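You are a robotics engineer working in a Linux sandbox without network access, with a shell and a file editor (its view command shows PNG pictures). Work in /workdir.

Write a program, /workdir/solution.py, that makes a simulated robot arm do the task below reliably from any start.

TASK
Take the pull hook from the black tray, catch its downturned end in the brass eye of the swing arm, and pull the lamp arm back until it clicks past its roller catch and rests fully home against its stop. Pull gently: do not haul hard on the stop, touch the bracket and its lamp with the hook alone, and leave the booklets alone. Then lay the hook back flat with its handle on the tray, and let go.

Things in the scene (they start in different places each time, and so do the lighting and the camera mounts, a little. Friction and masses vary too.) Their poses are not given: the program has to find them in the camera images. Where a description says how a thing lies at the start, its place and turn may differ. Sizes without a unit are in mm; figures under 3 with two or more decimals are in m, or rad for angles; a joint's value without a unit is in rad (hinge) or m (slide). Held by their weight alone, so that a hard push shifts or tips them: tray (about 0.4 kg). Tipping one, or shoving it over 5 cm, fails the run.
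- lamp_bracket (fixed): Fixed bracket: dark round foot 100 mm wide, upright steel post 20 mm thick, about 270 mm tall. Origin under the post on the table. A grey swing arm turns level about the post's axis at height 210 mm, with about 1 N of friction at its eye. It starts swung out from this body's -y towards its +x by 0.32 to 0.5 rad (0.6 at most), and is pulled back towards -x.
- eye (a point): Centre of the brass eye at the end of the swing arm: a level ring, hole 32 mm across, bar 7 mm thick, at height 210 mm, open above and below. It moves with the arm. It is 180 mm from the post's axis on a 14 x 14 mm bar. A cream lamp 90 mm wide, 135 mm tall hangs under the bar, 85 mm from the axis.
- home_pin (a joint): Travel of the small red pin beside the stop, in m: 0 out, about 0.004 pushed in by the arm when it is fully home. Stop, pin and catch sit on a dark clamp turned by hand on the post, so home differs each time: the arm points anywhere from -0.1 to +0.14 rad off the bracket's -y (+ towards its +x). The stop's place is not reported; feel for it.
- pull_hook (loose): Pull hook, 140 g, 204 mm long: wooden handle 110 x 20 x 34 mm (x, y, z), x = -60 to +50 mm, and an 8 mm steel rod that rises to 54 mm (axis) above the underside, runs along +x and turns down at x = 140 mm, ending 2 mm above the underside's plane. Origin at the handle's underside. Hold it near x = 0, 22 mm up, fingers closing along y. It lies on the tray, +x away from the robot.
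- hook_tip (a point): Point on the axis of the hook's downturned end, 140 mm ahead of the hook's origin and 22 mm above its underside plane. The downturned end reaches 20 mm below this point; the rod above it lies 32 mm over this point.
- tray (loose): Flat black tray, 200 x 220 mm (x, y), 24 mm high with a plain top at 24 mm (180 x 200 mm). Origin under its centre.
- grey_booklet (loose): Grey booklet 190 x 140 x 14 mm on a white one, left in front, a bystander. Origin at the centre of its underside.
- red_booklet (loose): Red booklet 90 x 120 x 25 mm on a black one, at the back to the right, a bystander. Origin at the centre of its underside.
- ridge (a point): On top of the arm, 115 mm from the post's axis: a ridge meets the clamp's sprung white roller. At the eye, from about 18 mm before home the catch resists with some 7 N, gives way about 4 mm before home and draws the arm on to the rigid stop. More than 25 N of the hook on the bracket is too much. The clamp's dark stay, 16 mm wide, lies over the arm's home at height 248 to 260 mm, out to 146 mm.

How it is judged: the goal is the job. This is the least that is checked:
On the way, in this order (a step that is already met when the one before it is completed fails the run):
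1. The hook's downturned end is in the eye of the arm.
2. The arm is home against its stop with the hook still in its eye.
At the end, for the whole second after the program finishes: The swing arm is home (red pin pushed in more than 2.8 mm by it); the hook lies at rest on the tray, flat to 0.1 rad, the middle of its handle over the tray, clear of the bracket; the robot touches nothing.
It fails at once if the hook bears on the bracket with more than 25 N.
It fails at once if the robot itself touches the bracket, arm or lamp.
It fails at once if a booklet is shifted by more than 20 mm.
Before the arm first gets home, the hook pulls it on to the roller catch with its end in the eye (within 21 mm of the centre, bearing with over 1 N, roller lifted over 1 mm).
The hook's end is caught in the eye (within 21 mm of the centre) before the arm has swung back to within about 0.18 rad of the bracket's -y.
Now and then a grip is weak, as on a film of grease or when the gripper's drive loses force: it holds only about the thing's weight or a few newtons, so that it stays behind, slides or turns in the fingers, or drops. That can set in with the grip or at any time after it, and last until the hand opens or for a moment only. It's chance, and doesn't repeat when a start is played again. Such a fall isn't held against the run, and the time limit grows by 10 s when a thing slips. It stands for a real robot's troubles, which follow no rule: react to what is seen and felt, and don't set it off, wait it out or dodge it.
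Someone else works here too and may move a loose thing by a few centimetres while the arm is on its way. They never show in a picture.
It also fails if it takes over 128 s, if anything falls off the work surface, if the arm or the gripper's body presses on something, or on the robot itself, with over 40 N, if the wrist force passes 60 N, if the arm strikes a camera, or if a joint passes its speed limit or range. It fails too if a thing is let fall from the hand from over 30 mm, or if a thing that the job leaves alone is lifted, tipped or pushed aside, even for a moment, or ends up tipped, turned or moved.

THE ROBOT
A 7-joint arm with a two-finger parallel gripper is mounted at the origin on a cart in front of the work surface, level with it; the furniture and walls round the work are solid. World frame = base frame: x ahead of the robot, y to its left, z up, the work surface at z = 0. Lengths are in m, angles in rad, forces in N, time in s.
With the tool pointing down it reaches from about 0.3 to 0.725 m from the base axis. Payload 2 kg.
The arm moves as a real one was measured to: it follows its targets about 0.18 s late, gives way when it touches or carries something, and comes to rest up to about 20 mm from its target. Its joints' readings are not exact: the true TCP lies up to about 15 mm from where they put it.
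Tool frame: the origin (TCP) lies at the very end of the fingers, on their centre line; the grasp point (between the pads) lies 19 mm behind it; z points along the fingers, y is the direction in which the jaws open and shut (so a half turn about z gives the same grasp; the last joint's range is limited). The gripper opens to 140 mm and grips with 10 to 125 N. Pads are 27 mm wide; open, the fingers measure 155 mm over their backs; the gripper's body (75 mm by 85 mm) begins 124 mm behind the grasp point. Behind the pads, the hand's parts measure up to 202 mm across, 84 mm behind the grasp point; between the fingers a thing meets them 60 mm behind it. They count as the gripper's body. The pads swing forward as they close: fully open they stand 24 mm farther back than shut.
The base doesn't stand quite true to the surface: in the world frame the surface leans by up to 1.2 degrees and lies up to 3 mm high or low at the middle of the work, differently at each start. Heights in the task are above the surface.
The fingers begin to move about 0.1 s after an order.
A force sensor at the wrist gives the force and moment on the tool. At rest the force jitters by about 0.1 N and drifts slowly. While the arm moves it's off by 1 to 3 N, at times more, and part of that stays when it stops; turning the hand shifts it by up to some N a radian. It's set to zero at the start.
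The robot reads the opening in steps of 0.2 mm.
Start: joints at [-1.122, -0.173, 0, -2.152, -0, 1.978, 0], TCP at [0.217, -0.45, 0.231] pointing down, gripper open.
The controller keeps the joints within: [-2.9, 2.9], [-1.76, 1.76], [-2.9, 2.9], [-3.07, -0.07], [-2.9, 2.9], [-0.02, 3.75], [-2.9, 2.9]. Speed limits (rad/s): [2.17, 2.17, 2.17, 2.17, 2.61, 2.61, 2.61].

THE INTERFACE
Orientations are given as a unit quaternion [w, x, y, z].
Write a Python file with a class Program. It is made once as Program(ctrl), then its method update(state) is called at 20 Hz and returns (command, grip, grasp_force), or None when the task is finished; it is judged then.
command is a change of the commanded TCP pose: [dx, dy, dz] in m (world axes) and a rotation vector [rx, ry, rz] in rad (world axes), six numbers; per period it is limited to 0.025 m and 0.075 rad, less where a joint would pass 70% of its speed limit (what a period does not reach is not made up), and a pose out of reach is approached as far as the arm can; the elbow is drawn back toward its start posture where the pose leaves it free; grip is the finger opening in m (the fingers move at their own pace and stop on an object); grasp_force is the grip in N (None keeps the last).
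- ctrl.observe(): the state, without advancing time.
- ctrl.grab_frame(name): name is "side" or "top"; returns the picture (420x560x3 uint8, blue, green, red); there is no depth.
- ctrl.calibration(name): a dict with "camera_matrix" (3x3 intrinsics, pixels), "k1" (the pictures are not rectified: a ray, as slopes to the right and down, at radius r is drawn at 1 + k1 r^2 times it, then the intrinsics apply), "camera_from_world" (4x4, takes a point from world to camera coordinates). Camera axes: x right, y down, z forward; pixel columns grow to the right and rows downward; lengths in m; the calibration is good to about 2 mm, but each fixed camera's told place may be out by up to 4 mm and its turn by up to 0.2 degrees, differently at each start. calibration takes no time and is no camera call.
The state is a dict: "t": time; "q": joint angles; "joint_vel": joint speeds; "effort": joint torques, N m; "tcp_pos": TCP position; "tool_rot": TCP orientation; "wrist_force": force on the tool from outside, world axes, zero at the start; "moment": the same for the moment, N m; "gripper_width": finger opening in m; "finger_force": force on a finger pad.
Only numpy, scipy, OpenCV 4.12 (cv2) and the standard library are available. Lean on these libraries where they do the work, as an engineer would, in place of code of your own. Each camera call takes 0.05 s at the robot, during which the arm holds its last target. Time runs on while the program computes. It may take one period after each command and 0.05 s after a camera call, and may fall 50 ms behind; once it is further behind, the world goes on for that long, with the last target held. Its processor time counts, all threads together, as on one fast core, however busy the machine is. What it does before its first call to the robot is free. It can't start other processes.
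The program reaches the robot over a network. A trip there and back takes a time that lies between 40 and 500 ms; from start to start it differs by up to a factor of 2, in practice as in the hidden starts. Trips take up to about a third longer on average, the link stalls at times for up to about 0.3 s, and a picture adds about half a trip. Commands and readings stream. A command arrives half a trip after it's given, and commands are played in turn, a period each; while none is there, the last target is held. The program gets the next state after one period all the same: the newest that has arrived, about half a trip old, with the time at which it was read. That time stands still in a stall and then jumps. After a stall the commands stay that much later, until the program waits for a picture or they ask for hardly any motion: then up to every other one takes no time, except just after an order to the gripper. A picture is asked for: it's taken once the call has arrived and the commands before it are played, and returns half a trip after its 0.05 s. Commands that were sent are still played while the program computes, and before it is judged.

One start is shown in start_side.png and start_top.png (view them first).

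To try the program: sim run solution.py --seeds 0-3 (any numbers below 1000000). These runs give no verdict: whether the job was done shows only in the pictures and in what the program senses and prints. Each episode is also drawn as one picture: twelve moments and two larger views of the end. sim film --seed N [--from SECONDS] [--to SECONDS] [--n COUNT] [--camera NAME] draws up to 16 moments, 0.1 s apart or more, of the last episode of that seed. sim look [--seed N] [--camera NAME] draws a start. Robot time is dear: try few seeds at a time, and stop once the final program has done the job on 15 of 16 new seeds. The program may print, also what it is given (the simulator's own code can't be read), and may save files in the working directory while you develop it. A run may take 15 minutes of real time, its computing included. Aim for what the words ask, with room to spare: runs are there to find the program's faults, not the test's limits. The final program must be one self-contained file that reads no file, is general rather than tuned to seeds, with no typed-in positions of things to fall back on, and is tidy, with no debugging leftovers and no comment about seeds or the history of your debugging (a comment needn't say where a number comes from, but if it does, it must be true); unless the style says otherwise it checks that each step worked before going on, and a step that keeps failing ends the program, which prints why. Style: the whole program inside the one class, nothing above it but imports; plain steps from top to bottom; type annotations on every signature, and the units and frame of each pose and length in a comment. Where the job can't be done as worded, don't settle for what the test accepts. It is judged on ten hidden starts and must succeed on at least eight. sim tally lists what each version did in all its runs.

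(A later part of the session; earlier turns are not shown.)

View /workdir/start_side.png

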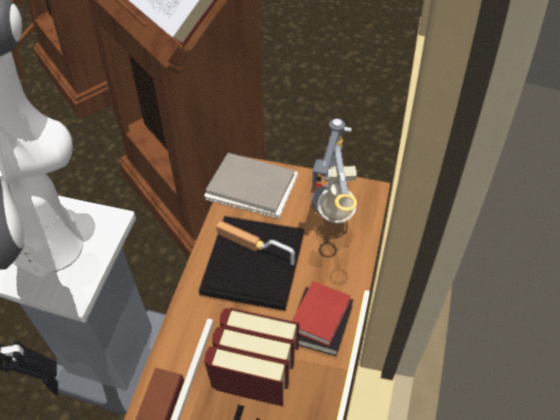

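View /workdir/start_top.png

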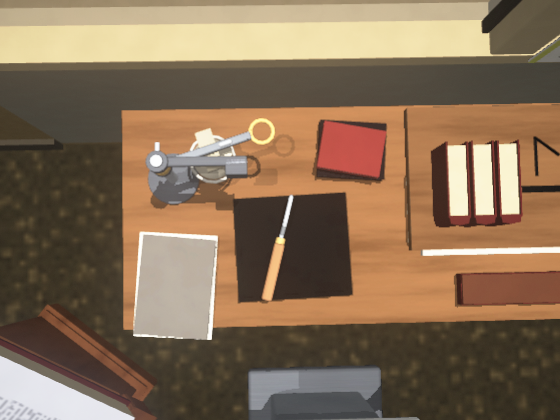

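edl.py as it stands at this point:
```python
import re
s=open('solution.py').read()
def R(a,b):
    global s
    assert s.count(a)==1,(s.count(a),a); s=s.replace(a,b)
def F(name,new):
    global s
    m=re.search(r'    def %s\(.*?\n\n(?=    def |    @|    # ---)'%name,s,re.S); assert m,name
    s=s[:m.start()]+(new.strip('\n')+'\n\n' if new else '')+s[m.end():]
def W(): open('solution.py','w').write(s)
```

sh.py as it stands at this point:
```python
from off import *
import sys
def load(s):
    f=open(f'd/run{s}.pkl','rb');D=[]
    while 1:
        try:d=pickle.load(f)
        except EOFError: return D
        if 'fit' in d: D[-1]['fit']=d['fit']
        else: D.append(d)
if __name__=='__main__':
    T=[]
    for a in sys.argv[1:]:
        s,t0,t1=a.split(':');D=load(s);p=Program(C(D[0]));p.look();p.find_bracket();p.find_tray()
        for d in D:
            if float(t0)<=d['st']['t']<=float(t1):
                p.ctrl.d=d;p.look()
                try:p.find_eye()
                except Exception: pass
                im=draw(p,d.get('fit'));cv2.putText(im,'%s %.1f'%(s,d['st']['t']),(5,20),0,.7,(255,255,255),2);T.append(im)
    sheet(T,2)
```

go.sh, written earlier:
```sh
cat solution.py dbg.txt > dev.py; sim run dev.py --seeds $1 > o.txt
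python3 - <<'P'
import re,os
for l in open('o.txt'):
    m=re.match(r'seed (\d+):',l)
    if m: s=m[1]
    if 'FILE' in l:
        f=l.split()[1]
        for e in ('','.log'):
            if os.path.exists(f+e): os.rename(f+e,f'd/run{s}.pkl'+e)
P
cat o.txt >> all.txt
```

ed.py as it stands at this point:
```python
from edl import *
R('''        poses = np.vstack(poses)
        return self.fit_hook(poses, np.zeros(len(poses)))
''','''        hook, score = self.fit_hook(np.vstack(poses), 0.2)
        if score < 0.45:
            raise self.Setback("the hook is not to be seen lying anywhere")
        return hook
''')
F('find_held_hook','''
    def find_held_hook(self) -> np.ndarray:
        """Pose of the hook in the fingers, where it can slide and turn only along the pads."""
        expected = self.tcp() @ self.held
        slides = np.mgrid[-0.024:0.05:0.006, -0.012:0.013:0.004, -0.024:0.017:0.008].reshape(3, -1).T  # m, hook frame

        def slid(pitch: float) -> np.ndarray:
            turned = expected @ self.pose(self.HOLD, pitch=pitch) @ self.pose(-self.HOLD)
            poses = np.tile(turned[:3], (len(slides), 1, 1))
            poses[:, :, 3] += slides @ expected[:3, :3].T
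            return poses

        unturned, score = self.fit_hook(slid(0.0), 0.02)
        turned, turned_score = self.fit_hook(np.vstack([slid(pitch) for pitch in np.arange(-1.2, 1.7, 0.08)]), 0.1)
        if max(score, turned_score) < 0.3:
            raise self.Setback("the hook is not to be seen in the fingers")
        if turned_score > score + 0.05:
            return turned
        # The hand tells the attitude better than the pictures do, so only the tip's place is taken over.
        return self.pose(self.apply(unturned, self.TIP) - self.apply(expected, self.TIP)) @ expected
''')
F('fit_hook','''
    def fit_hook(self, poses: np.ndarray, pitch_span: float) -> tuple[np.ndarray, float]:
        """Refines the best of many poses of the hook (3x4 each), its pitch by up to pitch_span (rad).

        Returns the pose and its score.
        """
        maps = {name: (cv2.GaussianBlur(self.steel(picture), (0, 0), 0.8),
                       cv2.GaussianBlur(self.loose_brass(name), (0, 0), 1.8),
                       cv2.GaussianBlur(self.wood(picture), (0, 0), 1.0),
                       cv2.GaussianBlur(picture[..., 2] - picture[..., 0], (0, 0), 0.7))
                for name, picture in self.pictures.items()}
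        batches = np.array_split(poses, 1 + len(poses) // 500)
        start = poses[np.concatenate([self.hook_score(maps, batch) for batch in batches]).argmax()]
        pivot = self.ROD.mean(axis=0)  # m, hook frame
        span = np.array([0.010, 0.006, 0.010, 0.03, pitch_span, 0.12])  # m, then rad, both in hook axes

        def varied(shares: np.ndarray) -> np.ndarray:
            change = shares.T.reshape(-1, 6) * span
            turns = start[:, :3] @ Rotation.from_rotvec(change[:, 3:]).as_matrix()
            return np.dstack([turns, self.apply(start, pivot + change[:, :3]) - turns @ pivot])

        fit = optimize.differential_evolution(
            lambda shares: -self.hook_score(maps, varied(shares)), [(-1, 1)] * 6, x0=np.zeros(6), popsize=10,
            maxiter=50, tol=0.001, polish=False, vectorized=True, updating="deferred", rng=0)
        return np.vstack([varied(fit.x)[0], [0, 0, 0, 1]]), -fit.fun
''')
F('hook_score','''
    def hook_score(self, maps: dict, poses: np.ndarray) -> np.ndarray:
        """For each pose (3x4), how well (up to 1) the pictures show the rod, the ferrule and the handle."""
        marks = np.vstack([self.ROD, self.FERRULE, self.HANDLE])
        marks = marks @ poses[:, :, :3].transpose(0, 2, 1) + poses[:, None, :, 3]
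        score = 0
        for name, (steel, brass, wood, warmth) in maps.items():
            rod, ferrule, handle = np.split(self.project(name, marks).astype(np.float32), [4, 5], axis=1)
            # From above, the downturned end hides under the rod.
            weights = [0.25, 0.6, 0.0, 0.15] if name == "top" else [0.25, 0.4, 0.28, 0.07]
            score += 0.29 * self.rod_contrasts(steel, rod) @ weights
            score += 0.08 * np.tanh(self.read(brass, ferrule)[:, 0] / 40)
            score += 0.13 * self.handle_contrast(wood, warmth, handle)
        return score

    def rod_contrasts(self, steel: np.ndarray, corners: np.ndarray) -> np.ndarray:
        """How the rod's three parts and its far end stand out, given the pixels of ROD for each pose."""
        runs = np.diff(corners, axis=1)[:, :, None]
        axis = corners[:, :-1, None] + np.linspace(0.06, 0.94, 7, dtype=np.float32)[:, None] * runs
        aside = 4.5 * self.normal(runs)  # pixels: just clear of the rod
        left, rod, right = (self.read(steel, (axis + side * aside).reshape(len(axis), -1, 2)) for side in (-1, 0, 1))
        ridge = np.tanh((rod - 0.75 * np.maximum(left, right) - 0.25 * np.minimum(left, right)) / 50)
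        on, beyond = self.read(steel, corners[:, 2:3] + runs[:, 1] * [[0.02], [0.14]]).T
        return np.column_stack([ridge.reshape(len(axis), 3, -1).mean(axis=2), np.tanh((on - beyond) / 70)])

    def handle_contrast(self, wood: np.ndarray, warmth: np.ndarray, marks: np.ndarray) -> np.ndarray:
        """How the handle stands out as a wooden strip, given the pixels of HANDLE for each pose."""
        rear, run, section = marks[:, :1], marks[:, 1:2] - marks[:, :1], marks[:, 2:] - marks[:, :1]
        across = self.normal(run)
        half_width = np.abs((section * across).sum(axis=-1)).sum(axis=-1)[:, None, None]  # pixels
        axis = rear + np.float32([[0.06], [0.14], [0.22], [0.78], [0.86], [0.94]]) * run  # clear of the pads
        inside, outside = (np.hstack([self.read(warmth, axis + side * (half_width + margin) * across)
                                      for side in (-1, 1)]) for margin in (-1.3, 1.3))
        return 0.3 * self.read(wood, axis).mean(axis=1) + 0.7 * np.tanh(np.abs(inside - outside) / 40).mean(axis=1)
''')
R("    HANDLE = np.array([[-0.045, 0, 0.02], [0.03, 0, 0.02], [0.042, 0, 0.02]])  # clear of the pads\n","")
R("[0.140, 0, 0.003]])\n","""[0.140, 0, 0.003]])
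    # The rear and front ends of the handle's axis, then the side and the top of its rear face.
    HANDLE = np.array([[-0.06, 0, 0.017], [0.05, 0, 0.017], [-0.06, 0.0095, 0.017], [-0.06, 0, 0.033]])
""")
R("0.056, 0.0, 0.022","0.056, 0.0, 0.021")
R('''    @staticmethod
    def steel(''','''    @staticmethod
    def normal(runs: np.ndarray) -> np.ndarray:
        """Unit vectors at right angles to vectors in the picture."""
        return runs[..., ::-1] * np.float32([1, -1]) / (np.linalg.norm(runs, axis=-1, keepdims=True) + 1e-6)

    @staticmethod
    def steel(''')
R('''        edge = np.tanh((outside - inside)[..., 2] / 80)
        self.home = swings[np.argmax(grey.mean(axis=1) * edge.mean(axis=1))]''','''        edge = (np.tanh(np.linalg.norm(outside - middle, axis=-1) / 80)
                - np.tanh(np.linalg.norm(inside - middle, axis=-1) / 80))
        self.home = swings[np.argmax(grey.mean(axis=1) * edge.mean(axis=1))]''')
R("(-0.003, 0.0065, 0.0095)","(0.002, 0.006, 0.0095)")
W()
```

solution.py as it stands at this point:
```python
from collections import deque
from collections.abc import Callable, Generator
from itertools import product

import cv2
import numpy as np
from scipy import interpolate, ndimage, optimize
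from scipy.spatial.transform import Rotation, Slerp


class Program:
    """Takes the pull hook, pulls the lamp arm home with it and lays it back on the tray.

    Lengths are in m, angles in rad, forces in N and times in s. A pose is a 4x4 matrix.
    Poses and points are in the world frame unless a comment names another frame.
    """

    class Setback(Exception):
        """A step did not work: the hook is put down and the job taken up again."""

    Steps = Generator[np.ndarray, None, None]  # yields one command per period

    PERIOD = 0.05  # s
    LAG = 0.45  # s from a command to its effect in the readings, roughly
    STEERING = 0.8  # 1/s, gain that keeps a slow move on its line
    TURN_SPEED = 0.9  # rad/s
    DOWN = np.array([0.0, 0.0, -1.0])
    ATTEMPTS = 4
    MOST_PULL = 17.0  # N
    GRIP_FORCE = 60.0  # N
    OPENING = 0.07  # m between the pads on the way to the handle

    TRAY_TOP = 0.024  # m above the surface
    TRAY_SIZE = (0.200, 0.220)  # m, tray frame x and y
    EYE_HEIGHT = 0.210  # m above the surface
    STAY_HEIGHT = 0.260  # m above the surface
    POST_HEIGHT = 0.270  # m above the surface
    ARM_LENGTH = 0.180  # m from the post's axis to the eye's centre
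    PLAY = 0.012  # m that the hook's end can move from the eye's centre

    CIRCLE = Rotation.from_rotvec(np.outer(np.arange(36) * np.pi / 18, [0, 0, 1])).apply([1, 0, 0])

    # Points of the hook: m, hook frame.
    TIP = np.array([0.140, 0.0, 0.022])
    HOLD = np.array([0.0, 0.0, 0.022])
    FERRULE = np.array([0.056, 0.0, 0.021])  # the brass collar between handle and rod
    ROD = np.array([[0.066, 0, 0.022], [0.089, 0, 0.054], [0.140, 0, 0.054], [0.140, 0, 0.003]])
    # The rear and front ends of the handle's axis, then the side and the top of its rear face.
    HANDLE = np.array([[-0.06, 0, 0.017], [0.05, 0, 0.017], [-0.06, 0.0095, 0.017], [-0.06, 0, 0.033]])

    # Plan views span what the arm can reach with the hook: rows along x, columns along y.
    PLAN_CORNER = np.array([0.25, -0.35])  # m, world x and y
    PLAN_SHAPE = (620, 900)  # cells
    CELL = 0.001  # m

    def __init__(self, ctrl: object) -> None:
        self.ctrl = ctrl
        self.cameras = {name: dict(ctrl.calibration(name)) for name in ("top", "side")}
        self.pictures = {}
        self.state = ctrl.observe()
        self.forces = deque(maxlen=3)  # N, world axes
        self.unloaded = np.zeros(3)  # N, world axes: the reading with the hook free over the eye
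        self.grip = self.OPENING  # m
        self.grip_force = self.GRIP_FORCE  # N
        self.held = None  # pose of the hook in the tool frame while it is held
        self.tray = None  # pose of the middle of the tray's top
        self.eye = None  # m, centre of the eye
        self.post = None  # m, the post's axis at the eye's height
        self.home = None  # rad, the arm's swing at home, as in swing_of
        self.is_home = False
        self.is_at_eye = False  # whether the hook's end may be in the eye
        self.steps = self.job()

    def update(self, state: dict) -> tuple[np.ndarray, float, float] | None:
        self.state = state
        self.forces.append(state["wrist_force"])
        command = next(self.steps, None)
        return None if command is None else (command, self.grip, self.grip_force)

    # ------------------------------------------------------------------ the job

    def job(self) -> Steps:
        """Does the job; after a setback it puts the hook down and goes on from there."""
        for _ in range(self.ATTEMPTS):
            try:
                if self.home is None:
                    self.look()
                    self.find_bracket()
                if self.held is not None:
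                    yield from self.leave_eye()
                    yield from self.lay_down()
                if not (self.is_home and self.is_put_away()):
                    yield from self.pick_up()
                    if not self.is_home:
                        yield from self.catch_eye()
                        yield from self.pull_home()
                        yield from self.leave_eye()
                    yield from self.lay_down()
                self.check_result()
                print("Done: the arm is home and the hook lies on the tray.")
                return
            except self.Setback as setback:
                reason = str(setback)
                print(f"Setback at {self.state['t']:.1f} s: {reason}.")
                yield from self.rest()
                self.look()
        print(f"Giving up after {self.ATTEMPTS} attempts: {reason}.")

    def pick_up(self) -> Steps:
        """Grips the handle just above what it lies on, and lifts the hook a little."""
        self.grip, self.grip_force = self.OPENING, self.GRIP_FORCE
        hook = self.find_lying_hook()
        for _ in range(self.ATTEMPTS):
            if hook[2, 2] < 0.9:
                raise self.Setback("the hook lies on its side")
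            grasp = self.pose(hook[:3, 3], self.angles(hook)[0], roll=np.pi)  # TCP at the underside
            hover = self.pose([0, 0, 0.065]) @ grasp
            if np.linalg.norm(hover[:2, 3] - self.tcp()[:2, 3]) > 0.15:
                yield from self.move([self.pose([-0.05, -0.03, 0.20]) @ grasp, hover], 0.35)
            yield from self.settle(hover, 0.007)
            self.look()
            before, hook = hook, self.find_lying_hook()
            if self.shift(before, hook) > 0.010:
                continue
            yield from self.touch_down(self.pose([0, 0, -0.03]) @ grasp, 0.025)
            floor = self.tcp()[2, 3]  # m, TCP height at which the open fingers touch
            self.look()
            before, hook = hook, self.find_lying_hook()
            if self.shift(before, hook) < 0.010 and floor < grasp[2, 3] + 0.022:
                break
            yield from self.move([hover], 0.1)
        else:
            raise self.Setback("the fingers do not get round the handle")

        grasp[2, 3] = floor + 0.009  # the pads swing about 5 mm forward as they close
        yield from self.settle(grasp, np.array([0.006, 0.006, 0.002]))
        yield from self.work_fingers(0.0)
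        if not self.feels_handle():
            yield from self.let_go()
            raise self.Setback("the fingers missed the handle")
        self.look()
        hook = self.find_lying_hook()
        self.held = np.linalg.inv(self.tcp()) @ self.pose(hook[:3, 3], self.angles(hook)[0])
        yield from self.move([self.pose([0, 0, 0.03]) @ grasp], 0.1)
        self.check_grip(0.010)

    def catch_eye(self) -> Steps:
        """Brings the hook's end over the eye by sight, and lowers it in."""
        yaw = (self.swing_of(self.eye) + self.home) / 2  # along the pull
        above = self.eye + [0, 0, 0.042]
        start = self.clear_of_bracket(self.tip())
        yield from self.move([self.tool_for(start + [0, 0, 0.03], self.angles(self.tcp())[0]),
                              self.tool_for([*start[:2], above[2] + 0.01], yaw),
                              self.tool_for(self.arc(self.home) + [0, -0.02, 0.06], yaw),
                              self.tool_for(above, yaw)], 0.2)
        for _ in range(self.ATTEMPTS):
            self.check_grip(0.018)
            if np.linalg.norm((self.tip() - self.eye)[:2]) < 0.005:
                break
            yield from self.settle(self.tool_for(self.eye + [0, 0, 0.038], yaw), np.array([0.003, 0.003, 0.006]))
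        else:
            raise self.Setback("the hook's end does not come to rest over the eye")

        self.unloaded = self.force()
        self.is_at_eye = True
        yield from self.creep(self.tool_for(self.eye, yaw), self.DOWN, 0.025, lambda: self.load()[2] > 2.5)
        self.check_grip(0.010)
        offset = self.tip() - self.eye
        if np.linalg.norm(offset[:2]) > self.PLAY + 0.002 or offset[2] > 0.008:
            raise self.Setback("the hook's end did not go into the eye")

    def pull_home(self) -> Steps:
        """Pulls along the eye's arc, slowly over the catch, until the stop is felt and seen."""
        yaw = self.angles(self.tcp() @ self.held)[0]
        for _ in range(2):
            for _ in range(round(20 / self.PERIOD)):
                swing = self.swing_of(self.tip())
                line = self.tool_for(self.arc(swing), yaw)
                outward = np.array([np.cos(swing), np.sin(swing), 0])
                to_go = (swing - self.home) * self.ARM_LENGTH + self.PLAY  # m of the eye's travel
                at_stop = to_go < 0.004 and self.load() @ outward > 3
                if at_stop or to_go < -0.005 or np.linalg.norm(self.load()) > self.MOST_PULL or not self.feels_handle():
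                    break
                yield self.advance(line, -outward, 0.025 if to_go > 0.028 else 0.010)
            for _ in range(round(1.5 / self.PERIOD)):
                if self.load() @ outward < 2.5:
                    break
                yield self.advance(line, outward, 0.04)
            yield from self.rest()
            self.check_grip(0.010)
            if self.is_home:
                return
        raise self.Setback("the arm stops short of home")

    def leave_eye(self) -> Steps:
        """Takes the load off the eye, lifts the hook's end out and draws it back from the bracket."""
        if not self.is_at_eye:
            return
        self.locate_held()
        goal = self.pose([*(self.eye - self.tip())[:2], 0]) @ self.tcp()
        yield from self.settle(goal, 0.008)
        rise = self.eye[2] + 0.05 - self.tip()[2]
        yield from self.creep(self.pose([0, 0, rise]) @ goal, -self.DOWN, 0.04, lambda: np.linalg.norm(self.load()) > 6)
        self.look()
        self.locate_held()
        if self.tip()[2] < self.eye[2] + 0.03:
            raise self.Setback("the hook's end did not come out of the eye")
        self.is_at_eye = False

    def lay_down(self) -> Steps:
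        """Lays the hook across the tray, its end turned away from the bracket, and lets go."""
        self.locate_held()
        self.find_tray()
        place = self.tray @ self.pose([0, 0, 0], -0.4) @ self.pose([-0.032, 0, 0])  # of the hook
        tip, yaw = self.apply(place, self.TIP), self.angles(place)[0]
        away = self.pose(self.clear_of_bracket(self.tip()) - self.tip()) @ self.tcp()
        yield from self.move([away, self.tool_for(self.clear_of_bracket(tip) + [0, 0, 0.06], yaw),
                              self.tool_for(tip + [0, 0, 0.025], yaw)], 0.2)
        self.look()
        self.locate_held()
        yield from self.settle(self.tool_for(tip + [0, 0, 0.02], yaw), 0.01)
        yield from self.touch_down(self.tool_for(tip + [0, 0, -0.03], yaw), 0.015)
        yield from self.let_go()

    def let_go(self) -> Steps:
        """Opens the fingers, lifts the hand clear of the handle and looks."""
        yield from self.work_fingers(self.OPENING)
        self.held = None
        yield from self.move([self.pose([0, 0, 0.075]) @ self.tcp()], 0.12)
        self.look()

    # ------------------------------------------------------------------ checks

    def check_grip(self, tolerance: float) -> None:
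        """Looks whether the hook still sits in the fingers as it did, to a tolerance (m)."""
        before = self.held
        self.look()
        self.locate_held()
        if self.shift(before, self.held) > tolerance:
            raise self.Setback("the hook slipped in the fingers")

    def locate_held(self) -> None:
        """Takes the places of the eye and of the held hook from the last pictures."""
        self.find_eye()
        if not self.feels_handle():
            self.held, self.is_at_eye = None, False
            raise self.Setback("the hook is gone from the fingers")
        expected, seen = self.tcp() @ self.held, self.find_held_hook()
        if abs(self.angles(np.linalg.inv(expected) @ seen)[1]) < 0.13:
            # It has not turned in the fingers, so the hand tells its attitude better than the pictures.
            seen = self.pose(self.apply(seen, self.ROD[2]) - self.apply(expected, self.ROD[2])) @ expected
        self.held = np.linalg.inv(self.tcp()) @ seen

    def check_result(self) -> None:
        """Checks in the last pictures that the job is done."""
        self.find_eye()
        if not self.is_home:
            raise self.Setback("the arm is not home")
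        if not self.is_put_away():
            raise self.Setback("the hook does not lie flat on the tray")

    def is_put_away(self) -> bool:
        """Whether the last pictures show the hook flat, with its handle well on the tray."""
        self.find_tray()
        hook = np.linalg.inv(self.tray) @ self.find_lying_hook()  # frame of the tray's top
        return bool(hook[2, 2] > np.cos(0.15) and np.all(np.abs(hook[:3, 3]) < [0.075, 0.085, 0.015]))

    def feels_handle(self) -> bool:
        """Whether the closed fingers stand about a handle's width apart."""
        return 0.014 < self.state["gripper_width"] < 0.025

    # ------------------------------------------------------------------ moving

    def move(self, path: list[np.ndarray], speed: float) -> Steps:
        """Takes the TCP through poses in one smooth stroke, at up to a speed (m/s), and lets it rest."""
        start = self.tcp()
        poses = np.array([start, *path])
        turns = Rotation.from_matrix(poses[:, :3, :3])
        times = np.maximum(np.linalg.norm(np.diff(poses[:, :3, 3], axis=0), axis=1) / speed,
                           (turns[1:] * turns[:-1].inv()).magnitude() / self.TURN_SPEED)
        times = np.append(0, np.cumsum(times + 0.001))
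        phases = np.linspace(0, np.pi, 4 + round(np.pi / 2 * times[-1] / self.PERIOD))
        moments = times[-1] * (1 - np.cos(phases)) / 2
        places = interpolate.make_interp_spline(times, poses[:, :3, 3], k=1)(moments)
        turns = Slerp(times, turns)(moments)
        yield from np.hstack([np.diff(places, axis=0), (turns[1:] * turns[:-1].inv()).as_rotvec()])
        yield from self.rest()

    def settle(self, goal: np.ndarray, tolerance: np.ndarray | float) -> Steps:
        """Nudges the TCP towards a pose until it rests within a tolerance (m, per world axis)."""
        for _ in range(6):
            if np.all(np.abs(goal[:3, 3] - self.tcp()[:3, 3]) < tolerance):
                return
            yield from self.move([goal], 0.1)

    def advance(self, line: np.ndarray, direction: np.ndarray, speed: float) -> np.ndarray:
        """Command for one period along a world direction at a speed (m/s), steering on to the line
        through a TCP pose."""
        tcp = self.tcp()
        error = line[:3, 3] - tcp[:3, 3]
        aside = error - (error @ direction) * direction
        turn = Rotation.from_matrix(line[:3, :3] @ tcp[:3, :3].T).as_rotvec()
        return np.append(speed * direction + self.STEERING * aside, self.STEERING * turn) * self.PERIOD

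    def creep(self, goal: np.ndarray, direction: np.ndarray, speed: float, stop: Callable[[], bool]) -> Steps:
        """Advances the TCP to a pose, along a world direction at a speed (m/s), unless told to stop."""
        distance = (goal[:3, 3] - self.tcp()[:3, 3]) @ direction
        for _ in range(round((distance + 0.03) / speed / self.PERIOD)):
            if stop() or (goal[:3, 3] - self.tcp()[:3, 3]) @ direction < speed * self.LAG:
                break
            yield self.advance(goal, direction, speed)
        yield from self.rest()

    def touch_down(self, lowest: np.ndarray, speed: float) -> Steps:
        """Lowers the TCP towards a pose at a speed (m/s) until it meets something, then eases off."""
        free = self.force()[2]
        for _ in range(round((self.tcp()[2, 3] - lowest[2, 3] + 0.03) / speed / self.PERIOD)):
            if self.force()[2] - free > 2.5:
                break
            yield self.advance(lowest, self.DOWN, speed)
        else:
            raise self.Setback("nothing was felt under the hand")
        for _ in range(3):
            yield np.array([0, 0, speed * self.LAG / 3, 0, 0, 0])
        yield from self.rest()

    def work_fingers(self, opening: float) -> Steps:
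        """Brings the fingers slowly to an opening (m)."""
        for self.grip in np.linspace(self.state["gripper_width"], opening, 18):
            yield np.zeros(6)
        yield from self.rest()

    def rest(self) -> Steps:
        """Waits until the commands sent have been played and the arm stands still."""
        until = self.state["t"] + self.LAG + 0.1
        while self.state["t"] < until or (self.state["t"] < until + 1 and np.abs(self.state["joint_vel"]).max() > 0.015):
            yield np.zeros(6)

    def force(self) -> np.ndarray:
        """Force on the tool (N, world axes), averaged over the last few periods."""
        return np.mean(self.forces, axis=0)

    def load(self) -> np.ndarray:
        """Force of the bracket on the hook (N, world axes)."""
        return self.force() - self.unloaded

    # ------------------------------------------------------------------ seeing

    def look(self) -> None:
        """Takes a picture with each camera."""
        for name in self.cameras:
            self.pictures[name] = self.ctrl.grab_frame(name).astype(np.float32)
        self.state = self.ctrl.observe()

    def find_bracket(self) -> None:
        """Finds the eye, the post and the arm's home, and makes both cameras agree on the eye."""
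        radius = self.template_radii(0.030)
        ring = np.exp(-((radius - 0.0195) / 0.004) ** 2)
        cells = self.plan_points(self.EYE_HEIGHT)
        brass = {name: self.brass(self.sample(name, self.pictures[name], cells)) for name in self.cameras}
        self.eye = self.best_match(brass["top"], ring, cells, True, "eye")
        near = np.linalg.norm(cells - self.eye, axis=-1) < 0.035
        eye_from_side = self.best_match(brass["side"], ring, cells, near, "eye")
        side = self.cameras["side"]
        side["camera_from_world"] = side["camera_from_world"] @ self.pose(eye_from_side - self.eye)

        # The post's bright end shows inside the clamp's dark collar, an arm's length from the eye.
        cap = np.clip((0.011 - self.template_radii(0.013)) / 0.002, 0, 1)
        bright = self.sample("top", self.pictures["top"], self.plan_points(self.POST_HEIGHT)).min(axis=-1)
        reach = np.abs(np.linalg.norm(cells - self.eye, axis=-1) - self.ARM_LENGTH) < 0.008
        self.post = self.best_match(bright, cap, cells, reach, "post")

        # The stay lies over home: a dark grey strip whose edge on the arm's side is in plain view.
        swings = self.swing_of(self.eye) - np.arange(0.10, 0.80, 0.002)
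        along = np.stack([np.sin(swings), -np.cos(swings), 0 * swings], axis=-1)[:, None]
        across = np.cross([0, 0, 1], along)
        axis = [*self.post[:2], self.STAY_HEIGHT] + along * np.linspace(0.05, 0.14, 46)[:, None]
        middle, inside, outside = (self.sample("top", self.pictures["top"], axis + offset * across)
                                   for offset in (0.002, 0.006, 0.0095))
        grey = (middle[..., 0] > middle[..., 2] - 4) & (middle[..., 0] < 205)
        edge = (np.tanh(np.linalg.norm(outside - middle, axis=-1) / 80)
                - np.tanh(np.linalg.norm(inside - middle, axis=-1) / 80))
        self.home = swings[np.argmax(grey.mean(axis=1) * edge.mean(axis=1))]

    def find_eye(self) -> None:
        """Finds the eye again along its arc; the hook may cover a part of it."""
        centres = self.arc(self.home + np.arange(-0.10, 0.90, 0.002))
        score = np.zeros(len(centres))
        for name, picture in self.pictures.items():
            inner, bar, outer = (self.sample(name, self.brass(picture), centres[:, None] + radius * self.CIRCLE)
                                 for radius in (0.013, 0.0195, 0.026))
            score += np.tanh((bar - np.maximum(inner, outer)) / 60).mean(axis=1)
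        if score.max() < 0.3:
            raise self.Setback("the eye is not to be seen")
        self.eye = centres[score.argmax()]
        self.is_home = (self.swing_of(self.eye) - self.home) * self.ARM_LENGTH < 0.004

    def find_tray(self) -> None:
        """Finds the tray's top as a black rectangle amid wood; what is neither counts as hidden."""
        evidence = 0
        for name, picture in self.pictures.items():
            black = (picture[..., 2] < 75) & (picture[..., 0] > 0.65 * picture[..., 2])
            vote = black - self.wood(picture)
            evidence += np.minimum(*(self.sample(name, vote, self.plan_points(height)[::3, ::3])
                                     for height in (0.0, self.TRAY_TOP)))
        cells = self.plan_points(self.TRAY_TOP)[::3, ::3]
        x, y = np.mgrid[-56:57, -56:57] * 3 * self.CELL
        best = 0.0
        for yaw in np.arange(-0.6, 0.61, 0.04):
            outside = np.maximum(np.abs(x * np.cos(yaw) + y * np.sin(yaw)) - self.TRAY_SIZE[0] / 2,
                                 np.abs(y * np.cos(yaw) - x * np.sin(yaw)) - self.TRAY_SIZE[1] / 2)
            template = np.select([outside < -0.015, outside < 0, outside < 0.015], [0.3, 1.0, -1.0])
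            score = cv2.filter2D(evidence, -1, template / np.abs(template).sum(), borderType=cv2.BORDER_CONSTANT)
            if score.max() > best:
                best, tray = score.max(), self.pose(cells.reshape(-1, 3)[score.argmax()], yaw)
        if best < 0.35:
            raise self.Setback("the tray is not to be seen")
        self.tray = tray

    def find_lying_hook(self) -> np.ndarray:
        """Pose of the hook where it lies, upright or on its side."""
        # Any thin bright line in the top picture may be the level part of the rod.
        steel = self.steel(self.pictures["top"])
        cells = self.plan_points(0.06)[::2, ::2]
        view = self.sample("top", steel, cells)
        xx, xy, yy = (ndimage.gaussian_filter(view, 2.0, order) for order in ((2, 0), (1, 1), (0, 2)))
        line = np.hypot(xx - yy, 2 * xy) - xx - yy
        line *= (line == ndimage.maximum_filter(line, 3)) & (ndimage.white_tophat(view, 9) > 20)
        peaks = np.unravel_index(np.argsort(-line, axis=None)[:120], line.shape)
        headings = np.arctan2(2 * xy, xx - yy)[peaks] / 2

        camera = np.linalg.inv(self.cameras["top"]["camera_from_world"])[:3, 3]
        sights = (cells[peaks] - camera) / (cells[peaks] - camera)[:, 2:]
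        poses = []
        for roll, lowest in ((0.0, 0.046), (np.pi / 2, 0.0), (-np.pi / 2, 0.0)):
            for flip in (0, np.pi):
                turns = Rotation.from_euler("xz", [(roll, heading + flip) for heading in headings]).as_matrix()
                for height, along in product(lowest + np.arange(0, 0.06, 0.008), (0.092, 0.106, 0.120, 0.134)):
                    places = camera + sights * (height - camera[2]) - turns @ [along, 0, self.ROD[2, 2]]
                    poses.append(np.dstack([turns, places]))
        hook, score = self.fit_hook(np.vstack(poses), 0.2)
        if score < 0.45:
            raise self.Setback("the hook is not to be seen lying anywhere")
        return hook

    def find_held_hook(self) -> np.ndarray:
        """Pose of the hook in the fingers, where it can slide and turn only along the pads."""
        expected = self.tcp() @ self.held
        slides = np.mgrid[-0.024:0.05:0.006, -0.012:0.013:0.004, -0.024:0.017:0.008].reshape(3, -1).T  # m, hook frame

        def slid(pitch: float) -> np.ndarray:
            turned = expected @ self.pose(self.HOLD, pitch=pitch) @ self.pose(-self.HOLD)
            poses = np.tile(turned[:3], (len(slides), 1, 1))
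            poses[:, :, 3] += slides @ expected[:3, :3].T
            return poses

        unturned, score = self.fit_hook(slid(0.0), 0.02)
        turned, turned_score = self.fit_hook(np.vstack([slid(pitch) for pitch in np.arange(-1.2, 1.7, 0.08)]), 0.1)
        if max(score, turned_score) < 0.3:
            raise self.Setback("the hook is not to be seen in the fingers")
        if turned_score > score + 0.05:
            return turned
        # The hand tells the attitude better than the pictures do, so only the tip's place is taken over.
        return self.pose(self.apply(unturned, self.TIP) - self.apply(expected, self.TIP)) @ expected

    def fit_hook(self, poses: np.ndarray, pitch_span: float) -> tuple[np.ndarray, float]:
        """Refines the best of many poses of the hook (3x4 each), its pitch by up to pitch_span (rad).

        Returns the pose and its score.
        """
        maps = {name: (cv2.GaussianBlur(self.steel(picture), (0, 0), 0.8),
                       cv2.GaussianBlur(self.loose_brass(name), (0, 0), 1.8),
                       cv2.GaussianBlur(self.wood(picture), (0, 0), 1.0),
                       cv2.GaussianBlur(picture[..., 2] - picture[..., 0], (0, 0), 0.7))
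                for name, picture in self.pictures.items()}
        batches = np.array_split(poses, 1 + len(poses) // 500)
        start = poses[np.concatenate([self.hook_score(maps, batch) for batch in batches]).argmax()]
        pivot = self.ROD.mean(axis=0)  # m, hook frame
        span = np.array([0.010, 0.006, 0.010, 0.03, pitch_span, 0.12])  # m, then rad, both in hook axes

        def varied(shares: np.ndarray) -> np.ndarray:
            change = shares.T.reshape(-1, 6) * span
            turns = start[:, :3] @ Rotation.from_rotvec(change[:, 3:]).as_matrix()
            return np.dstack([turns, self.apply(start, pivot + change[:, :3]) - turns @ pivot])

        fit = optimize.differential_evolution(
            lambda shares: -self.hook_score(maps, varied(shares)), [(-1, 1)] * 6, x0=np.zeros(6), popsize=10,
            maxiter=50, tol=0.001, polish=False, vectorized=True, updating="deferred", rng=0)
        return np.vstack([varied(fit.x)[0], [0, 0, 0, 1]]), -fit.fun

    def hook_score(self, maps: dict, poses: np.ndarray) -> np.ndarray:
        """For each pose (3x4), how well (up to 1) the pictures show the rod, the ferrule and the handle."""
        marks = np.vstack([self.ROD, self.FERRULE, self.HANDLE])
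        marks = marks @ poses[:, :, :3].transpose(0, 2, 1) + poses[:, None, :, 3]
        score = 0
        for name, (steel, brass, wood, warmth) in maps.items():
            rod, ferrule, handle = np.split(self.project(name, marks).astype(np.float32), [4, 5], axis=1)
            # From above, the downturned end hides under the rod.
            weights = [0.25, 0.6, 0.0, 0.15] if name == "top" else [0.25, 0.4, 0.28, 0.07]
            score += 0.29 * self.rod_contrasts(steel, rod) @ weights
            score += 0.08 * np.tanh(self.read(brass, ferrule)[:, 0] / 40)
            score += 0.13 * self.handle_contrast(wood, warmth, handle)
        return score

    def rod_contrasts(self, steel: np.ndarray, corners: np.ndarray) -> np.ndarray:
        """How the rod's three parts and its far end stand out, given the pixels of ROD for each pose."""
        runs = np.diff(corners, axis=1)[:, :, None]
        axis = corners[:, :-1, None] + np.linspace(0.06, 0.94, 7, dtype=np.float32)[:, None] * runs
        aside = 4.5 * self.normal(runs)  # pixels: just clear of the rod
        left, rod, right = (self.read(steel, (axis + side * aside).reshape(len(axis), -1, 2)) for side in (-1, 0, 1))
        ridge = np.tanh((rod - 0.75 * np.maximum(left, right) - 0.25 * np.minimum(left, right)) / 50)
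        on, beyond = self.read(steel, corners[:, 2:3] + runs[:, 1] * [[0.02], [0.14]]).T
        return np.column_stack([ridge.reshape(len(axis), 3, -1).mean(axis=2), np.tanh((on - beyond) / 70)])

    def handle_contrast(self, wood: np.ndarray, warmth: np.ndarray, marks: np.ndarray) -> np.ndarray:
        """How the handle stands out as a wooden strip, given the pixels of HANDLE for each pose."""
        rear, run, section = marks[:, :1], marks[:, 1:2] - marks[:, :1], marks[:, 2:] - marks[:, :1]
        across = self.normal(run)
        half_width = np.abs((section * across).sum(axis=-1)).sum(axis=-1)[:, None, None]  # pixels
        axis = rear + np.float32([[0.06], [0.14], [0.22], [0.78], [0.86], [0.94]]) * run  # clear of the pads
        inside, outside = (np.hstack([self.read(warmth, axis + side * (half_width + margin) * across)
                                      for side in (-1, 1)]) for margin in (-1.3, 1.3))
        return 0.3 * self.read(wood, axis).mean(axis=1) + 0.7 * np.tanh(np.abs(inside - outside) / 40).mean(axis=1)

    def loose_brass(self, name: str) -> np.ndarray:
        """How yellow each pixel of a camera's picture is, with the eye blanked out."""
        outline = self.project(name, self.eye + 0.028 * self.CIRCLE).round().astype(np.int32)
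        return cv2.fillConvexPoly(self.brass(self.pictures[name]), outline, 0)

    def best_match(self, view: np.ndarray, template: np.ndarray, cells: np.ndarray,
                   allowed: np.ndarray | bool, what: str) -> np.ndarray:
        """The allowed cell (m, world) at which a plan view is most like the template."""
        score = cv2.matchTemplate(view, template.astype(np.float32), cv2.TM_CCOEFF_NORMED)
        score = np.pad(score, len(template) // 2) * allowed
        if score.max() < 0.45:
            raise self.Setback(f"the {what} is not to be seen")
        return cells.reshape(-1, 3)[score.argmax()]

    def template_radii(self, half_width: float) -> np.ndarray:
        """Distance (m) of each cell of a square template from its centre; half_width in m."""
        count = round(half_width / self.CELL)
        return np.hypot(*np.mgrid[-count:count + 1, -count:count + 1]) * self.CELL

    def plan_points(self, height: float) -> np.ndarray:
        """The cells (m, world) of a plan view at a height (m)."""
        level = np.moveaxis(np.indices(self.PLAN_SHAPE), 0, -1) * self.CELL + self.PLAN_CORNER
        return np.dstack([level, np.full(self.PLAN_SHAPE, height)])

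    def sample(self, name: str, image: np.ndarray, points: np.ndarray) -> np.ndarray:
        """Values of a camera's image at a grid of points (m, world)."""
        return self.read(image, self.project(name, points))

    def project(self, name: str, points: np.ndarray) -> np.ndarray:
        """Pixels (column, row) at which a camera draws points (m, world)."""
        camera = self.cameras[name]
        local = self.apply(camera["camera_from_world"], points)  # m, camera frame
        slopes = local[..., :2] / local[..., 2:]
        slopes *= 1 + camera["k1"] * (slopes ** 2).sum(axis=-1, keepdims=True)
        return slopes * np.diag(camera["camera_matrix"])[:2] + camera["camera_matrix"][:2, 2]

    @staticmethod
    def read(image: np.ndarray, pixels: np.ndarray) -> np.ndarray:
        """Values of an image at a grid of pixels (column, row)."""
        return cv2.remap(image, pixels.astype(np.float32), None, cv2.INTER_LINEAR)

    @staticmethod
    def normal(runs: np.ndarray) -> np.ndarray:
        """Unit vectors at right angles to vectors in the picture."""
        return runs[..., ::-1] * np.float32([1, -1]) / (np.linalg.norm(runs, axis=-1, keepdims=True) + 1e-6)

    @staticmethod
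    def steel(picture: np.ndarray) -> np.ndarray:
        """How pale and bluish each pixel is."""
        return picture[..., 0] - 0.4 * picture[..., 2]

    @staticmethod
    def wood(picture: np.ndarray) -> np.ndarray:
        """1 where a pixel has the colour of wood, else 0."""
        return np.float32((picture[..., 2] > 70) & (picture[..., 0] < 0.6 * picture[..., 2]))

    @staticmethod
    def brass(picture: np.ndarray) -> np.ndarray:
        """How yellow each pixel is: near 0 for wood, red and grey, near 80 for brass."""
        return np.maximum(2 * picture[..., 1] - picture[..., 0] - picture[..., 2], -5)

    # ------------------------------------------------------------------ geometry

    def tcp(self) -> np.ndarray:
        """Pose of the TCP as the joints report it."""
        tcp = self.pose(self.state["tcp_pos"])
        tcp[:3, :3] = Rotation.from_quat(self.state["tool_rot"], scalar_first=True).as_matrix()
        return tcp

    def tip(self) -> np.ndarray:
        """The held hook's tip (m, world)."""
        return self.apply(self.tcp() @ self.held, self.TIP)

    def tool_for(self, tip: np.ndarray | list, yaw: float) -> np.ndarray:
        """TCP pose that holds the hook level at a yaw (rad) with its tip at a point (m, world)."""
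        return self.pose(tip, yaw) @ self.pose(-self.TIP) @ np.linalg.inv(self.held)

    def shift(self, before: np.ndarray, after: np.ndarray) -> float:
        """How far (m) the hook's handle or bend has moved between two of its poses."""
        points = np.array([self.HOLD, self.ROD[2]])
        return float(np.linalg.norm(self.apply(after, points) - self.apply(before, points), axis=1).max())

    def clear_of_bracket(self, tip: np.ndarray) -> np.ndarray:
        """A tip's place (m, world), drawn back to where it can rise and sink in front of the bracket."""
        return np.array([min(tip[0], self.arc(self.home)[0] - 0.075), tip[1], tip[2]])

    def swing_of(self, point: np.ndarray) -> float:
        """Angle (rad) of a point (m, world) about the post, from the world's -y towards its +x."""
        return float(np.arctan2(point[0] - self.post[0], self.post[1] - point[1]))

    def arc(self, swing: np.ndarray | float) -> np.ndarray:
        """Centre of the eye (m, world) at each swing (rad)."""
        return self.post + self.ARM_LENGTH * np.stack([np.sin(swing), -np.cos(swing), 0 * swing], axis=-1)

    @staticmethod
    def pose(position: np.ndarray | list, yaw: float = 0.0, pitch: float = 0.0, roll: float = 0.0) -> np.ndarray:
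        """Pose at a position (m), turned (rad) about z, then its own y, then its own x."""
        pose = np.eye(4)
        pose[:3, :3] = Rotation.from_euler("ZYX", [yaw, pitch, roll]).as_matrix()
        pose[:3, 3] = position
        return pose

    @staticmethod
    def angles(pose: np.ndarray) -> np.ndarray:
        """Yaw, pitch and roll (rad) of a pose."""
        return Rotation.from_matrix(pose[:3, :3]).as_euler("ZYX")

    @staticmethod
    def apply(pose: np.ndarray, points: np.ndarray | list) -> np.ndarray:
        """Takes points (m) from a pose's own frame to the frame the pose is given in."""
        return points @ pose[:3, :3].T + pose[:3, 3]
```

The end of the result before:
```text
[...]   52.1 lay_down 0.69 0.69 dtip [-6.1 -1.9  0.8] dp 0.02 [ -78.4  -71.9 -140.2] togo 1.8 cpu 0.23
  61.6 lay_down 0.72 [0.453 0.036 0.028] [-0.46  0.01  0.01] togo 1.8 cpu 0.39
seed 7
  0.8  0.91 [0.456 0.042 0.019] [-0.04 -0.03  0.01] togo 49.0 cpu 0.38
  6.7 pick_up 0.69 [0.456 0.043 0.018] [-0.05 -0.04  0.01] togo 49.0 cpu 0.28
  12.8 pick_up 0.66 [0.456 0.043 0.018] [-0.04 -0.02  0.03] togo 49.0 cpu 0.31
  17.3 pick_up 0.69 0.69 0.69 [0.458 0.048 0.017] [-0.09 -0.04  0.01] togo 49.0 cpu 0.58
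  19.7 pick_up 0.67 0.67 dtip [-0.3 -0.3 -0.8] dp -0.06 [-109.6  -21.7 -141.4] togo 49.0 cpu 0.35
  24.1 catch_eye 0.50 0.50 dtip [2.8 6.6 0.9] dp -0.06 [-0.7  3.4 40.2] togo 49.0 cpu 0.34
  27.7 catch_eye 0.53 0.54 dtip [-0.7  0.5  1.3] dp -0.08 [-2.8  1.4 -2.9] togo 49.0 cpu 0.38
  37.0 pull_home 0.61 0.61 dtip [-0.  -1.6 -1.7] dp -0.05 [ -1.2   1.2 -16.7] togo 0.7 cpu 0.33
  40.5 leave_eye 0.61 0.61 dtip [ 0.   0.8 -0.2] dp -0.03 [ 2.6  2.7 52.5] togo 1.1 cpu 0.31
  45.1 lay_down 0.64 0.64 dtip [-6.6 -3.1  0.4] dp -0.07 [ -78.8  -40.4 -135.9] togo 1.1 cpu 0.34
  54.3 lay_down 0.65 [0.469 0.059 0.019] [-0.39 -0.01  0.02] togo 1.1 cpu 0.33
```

```bash
cd /workdir; cat > ed.py <<'E'
from edl import *
R('''        edge = (np.tanh(np.linalg.norm(outside - middle, axis=-1) / 80)
                - np.tanh(np.linalg.norm(inside - middle, axis=-1) / 80))
''','''        edge = np.tanh(np.linalg.norm(outside - inside, axis=-1) / 100)
''')
R("(0.002, 0.006, 0.0095)","(0.002, 0.007, 0.009)")
R('''        self.home = swings[np.argmax(grey.mean(axis=1) * edge.mean(axis=1))]''','''        self.home = swings[np.argmax((grey * edge).mean(axis=1))]''')
R('''        grey = (middle[..., 0] > middle[..., 2] - 4) & (middle[..., 0] < 205)
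''','''        collar = self.sample("top", self.pictures["top"], [*self.post[:2], self.STAY_HEIGHT] + 0.014 * self.CIRCLE[None])
        grey = np.linalg.norm(middle - np.median(collar, axis=1), axis=-1) < 45
''')

F('job','''
    def job(self) -> Steps:
        """Does the job; after a setback it puts the hook down and goes on from there."""
        setbacks = Counter()
        while True:
            try:
                self.look()
                if self.home is None:
                    self.find_bracket()
                self.find_eye()
                if self.held is not None:
                    yield from self.leave_eye()
                    yield from self.lay_down()
                if not (self.is_home and self.is_put_away()):
                    yield from self.pick_up()
                    if not self.is_home:
                        yield from self.catch_eye()
                        yield from self.pull_home()
                        yield from self.leave_eye()
                    yield from self.lay_down()
                    self.check_result()
                print("Done: the arm is home and the hook lies on the tray.")
                return
            except self.Setback as setback:
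                setbacks[str(setback)] += 1
                if setbacks[str(setback)] == self.ATTEMPTS:
                    print(f"Giving up after {self.ATTEMPTS} tries: {setback}.")
                    return
                print(f"Setback at {self.state['t']:.1f} s: {setback}.")
                yield from self.rest()
''')
R('''        yield from self.work_fingers(0.0)
        if not self.feels_handle():
            yield from self.let_go()
            raise self.Setback("the fingers missed the handle")
        self.look()
        hook = self.find_lying_hook()
        self.held = np.linalg.inv(self.tcp()) @ self.pose(hook[:3, 3], self.angles(hook)[0])
''','''        for _ in range(self.ATTEMPTS):
            yield from self.work_fingers(0.0)
            self.look()
            if self.grips_firmly():
                break
            print(f"The grip is weak or empty at {self.state['t']:.1f} s: gripping again.")
            yield from self.work_fingers(self.OPENING)
        else:
            yield from self.let_go()
            raise self.Setback("the fingers get no firm grip on the handle")
        hook = self.find_lying_hook()
        level = self.pose(self.apply(hook, self.TIP), self.angles(hook)[0]) @ self.pose(-self.TIP)
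        self.held = np.linalg.inv(self.tcp()) @ level
''')
R('''                              self.tool_for(above, yaw)], 0.2)
''','''                              self.tool_for(above, yaw)], 0.2, lambda: not self.grips_firmly())
''')
R("self.DOWN, 0.025, lambda: self.load()[2] > 2.5)","self.DOWN, 0.025,\n                              lambda: self.load()[2] > 2.5 or not self.grips_firmly())")
R("        for _ in range(2):\n","        for margin in (0.005, -0.001):  # m short of the stay at which resistance is taken for the stop\n")
R("to_go < 0.004 and","to_go < margin and")
R("""                if at_stop or to_go < -0.005 or np.linalg.norm(self.load()) > self.MOST_PULL or not self.feels_handle():
                    break
                yield self.advance(line, -outward, 0.025 if to_go > 0.028 else 0.010)
""","""                too_hard = np.linalg.norm(self.load()) > self.MOST_PULL
                if at_stop or too_hard or to_go < -0.006 or not self.grips_firmly():
                    break
                speed = 0.025 if to_go > 0.028 else np.interp(self.load() @ outward, [3, 7], [0.012, 0.007])
                yield self.advance(line, -outward, speed)
""")
R("yield self.advance(line, outward, 0.04)","yield self.advance(line, 0.98 * outward - 0.2 * self.DOWN, 0.04)  # the hand sags as it is relieved")
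R('''            raise self.Setback("the hook slipped in the fingers")
''','''            raise self.Setback("the hook slipped in the fingers")
        if not self.grips_firmly():
            raise self.Setback("the grip has gone weak")
''')
R('''        expected, seen = self.tcp() @ self.held, self.find_held_hook()
        if abs(self.angles(np.linalg.inv(expected) @ seen)[1]) < 0.13:
            # It has not turned in the fingers, so the hand tells its attitude better than the pictures.
            seen = self.pose(self.apply(seen, self.ROD[2]) - self.apply(expected, self.ROD[2])) @ expected
        self.held = np.linalg.inv(self.tcp()) @ seen
''','''        self.held = np.linalg.inv(self.tcp()) @ self.find_held_hook()
''')
R('''    # ------------------------------------------------------------------ moving
''','''    def grips_firmly(self) -> bool:
        """Whether the pads press on the handle with about the force that was ordered."""
        return self.feels_handle() and self.state["finger_force"] > 0.7 * self.GRIP_FORCE

    # ------------------------------------------------------------------ moving
''')
R('''speed: float) -> Steps:
        """Takes the TCP through poses in one smooth stroke, at up to a speed (m/s), and lets it rest."""''','''speed: float, stop: Callable[[], bool] | None = None) -> Steps:
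        """Takes the TCP through poses in one smooth stroke, at up to a speed (m/s), unless told to stop."""''')
R('''        yield from np.hstack([np.diff(places, axis=0), (turns[1:] * turns[:-1].inv()).as_rotvec()])
''','''        for command in np.hstack([np.diff(places, axis=0), (turns[1:] * turns[:-1].inv()).as_rotvec()]):
            if firmly and not self.grips_firmly():
                raise self.Setback("the grip has gone weak")
            yield command
''')
R('''stop: Callable[[], bool] | None = None) -> Steps:
        """Takes the TCP through poses in one smooth stroke, at up to a speed (m/s), unless told to stop."""''','''firmly: bool = False) -> Steps:
        """Takes the TCP through poses in one smooth stroke, at up to a speed (m/s).

        A move that needs the hook firmly held is broken off when the grip weakens.
        """''')
R("0.2, lambda: not self.grips_firmly())","0.2, firmly=True)")
F('lay_down','''
    def lay_down(self) -> Steps:
        """Lays the hook across the tray, its end turned away from the bracket, and lets go."""
        self.locate_held()
        self.find_tray()
        place = self.tray @ self.pose([0, 0, 0], -0.4) @ self.pose([-0.035, 0, 0])  # of the hook
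        lying, overhang = self.landing(place)
        over = self.pose([0, 0, overhang + 0.025]) @ lying
        tip = self.apply(over @ self.held, self.TIP)
        yield from self.move([self.pose(self.clear_of_bracket(self.tip()) - self.tip()) @ self.tcp(),
                              self.pose(self.clear_of_bracket(tip) - tip + [0, 0, 0.03]) @ over, over], 0.2)
        self.look()
        self.locate_held()
        self.find_tray()
        place = self.tray @ self.pose([0, 0, 0], -0.4) @ self.pose([-0.035, 0, 0])  # of the hook
        lying, overhang = self.landing(place)
        yield from self.settle(self.pose([0, 0, overhang + 0.02]) @ lying, 0.012)
        if overhang > 0.008:
            # It hangs askew: lightly held, it turns level between the pads as its lower end meets the tray.
            self.grip_force = self.LIGHT_GRIP
            free = self.force()[2]
            drawn = self.pose(place[:3, 0] * overhang / 4 + [0, 0, overhang]) @ lying
            yield from self.move([drawn, self.pose([0, 0, 0.015 + overhang / 2]) @ lying], 0.04)
            yield from self.touch_down(self.pose([0, 0, -0.02]) @ lying, 0.015, free + 7)
        else:
            yield from self.touch_down(self.pose([0, 0, -0.03]) @ lying, 0.015, self.force()[2] + 2.5)
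        yield from self.let_go()
''')
R('''        place = self.tray @ self.pose([0, 0, 0], -0.4) @ self.pose([-0.035, 0, 0])  # of the hook
        lying, overhang = self.landing(place)
        over =''','''        lying, overhang = self.landing()
        over =''')
R('''        place = self.tray @ self.pose([0, 0, 0], -0.4) @ self.pose([-0.035, 0, 0])  # of the hook
        lying, overhang = self.landing(place)
''','''        lying, overhang = self.landing()
''')
R("place[:3, 0] * overhang","lying[:3, 0] * overhang")
R('''    def shift(''','''    def landing(self) -> tuple[np.ndarray, float]:
        """TCP pose at which the held hook lies level on the tray, and how far (m) below level it now hangs."""
        place = self.tray @ self.pose([0, 0, 0], -0.4) @ self.pose([-0.035, 0, 0])  # of the hook
        pads = np.array([0, 0, -0.019])  # m, tool frame
        levelled = self.pose(pads, pitch=-self.angles(self.held)[1]) @ self.pose(-pads) @ self.held
        lying = place @ np.linalg.inv(levelled)
        ends = self.apply(lying @ self.held, np.array([self.ROD[3], self.ROD[2], [self.HANDLE[0, 0], 0, 0]]))
        return lying, max(0.0, self.TRAY_TOP - ends[:, 2].min())

    def shift(''')
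R("    OPENING =","    LIGHT_GRIP = 10.0  # N\n    OPENING =")
R('''lowest: np.ndarray, speed: float) -> Steps:
        """Lowers the TCP towards a pose at a speed (m/s) until it meets something, then eases off."""
        free = self.force()[2]
''','''lowest: np.ndarray, speed: float, contact: float) -> Steps:
        """Lowers the TCP towards a pose at a speed (m/s) until the upward force reads contact (N); eases off."""
''')
R("self.force()[2] - free > 2.5","self.force()[2] > contact")
R("@ grasp, 0.025)","@ grasp, 0.025, self.force()[2] + 2.5)")
R('''        yield from self.settle(grasp, np.array([0.006, 0.006, 0.002]))
''','''        yield from self.creep(grasp, -self.DOWN, 0.015, lambda: False)
        yield from self.settle(grasp, np.array([0.008, 0.008, 0.002]))
''')
R("ATTEMPTS = 4","ATTEMPTS = 3");R("import deque","import Counter, deque")
R('''        for _ in range(self.ATTEMPTS):
            self.check_grip(0.018)''','''        for _ in range(self.ATTEMPTS + 1):
            self.check_grip(0.018)''')
W()
E
python3 ed.py
cat > hm.py <<'E'
from sh import *
for s in sys.argv[1:]:
    D=load(s);p=Program(C(D[0]));p.look();p.find_bracket();p.ctrl.d=D[-1];p.look();p.find_eye();print(s,'%.1f'%((p.swing_of(p.eye)-p.home)*180),end='; ')
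E
python3 hm.py 0 1 2 4 6 7
python3 - <<'E'
s=open('dbg.txt').read()
a=s.index("    def hook_score");b=s.index("        x=''")
s=s[:a]+'''    def fit_hook(s,*a):
        r=super().fit_hook(*a);s.sc.append('%.2f'%r[1]);return r
    def find_lying_hook(s):
        s.sc=[];return s.rep(super().find_lying_hook())
    def find_held_hook(s):
        s.sc=[];return s.rep(super().find_held_hook())
    def rep(s,h):
'''+s[b:].replace("sc %.2f'%(s.state['t'],s.sc)","sc %s'%(s.state['t'],'/'.join(s.sc))")
open('dbg.txt','w').write(s)
E
```

```text
0 0.4; 1 -0.4; 2 1.4; 4 1.1; 6 0.7; 7 2.9;
```

```bash
cd /workdir; sed -i 's/(0.002, 0.007, 0.009)/(0.002, 0.0065, 0.0085)/' solution.py; python3 hm.py 0 1 2 4 6 7; echo
cat > br.sh <<'E'
grep -E "^seed .*:.*\(|peaks|Setback|Done|Giving|weak|Error|fail|fell" o.txt | grep -v drawn | sed 's/(forces smoothed.*limit)//'
E
sh go.sh 3,5,8-13; sh br.sh
```

```text
0 -1.1; 1 -1.1; 2 0.7; 4 -0.0; 6 0.0; 7 1.8; 
seed 3: ran (65.75 s, 3.48 s of it while the program computed)
  peaks : {'wrist_N': 13.63, 'joint_speed': 0.3}
    Done: the arm is home and the hook lies on the tray.
seed 5: ran (91.07 s, 5.82 s of it while the program computed)
  peaks : {'wrist_N': 12.83, 'joint_speed': 0.25}
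    Setback at 24.0 s: the hook slipped in the fingers.
    Done: the arm is home and the hook lies on the tray.
seed 8: ran (58.41 s, 3.2 s of it while the program computed)
  peaks : {'wrist_N': 14.27, 'joint_speed': 0.3}
    Done: the arm is home and the hook lies on the tray.
seed 9: ran (58.79 s, 3.24 s of it while the program computed)
  peaks : {'wrist_N': 13.5, 'joint_speed': 0.28}
    Done: the arm is home and the hook lies on the tray.
seed 10: ran (62.44 s, 3.19 s of it while the program computed)
  peaks : {'wrist_N': 12.57, 'joint_speed': 0.29}
    Done: the arm is home and the hook lies on the tray.
seed 11: ran (66.68 s, 3.32 s of it while the program computed)
  peaks : {'wrist_N': 14.77, 'joint_speed': 0.31}
    Done: the arm is home and the hook lies on the tray.
seed 12: ran (60.65 s, 3.67 s of it while the program computed)
  peaks : {'wrist_N': 13.82, 'joint_speed': 0.31}
    Done: the arm is home and the hook lies on the tray.
seed 13: ran (65.63 s, 3.07 s of it while the program computed)
  peaks : {'wrist_N': 13.83, 'joint_speed': 0.3}
    Done: the arm is home and the hook lies on the tray.
```

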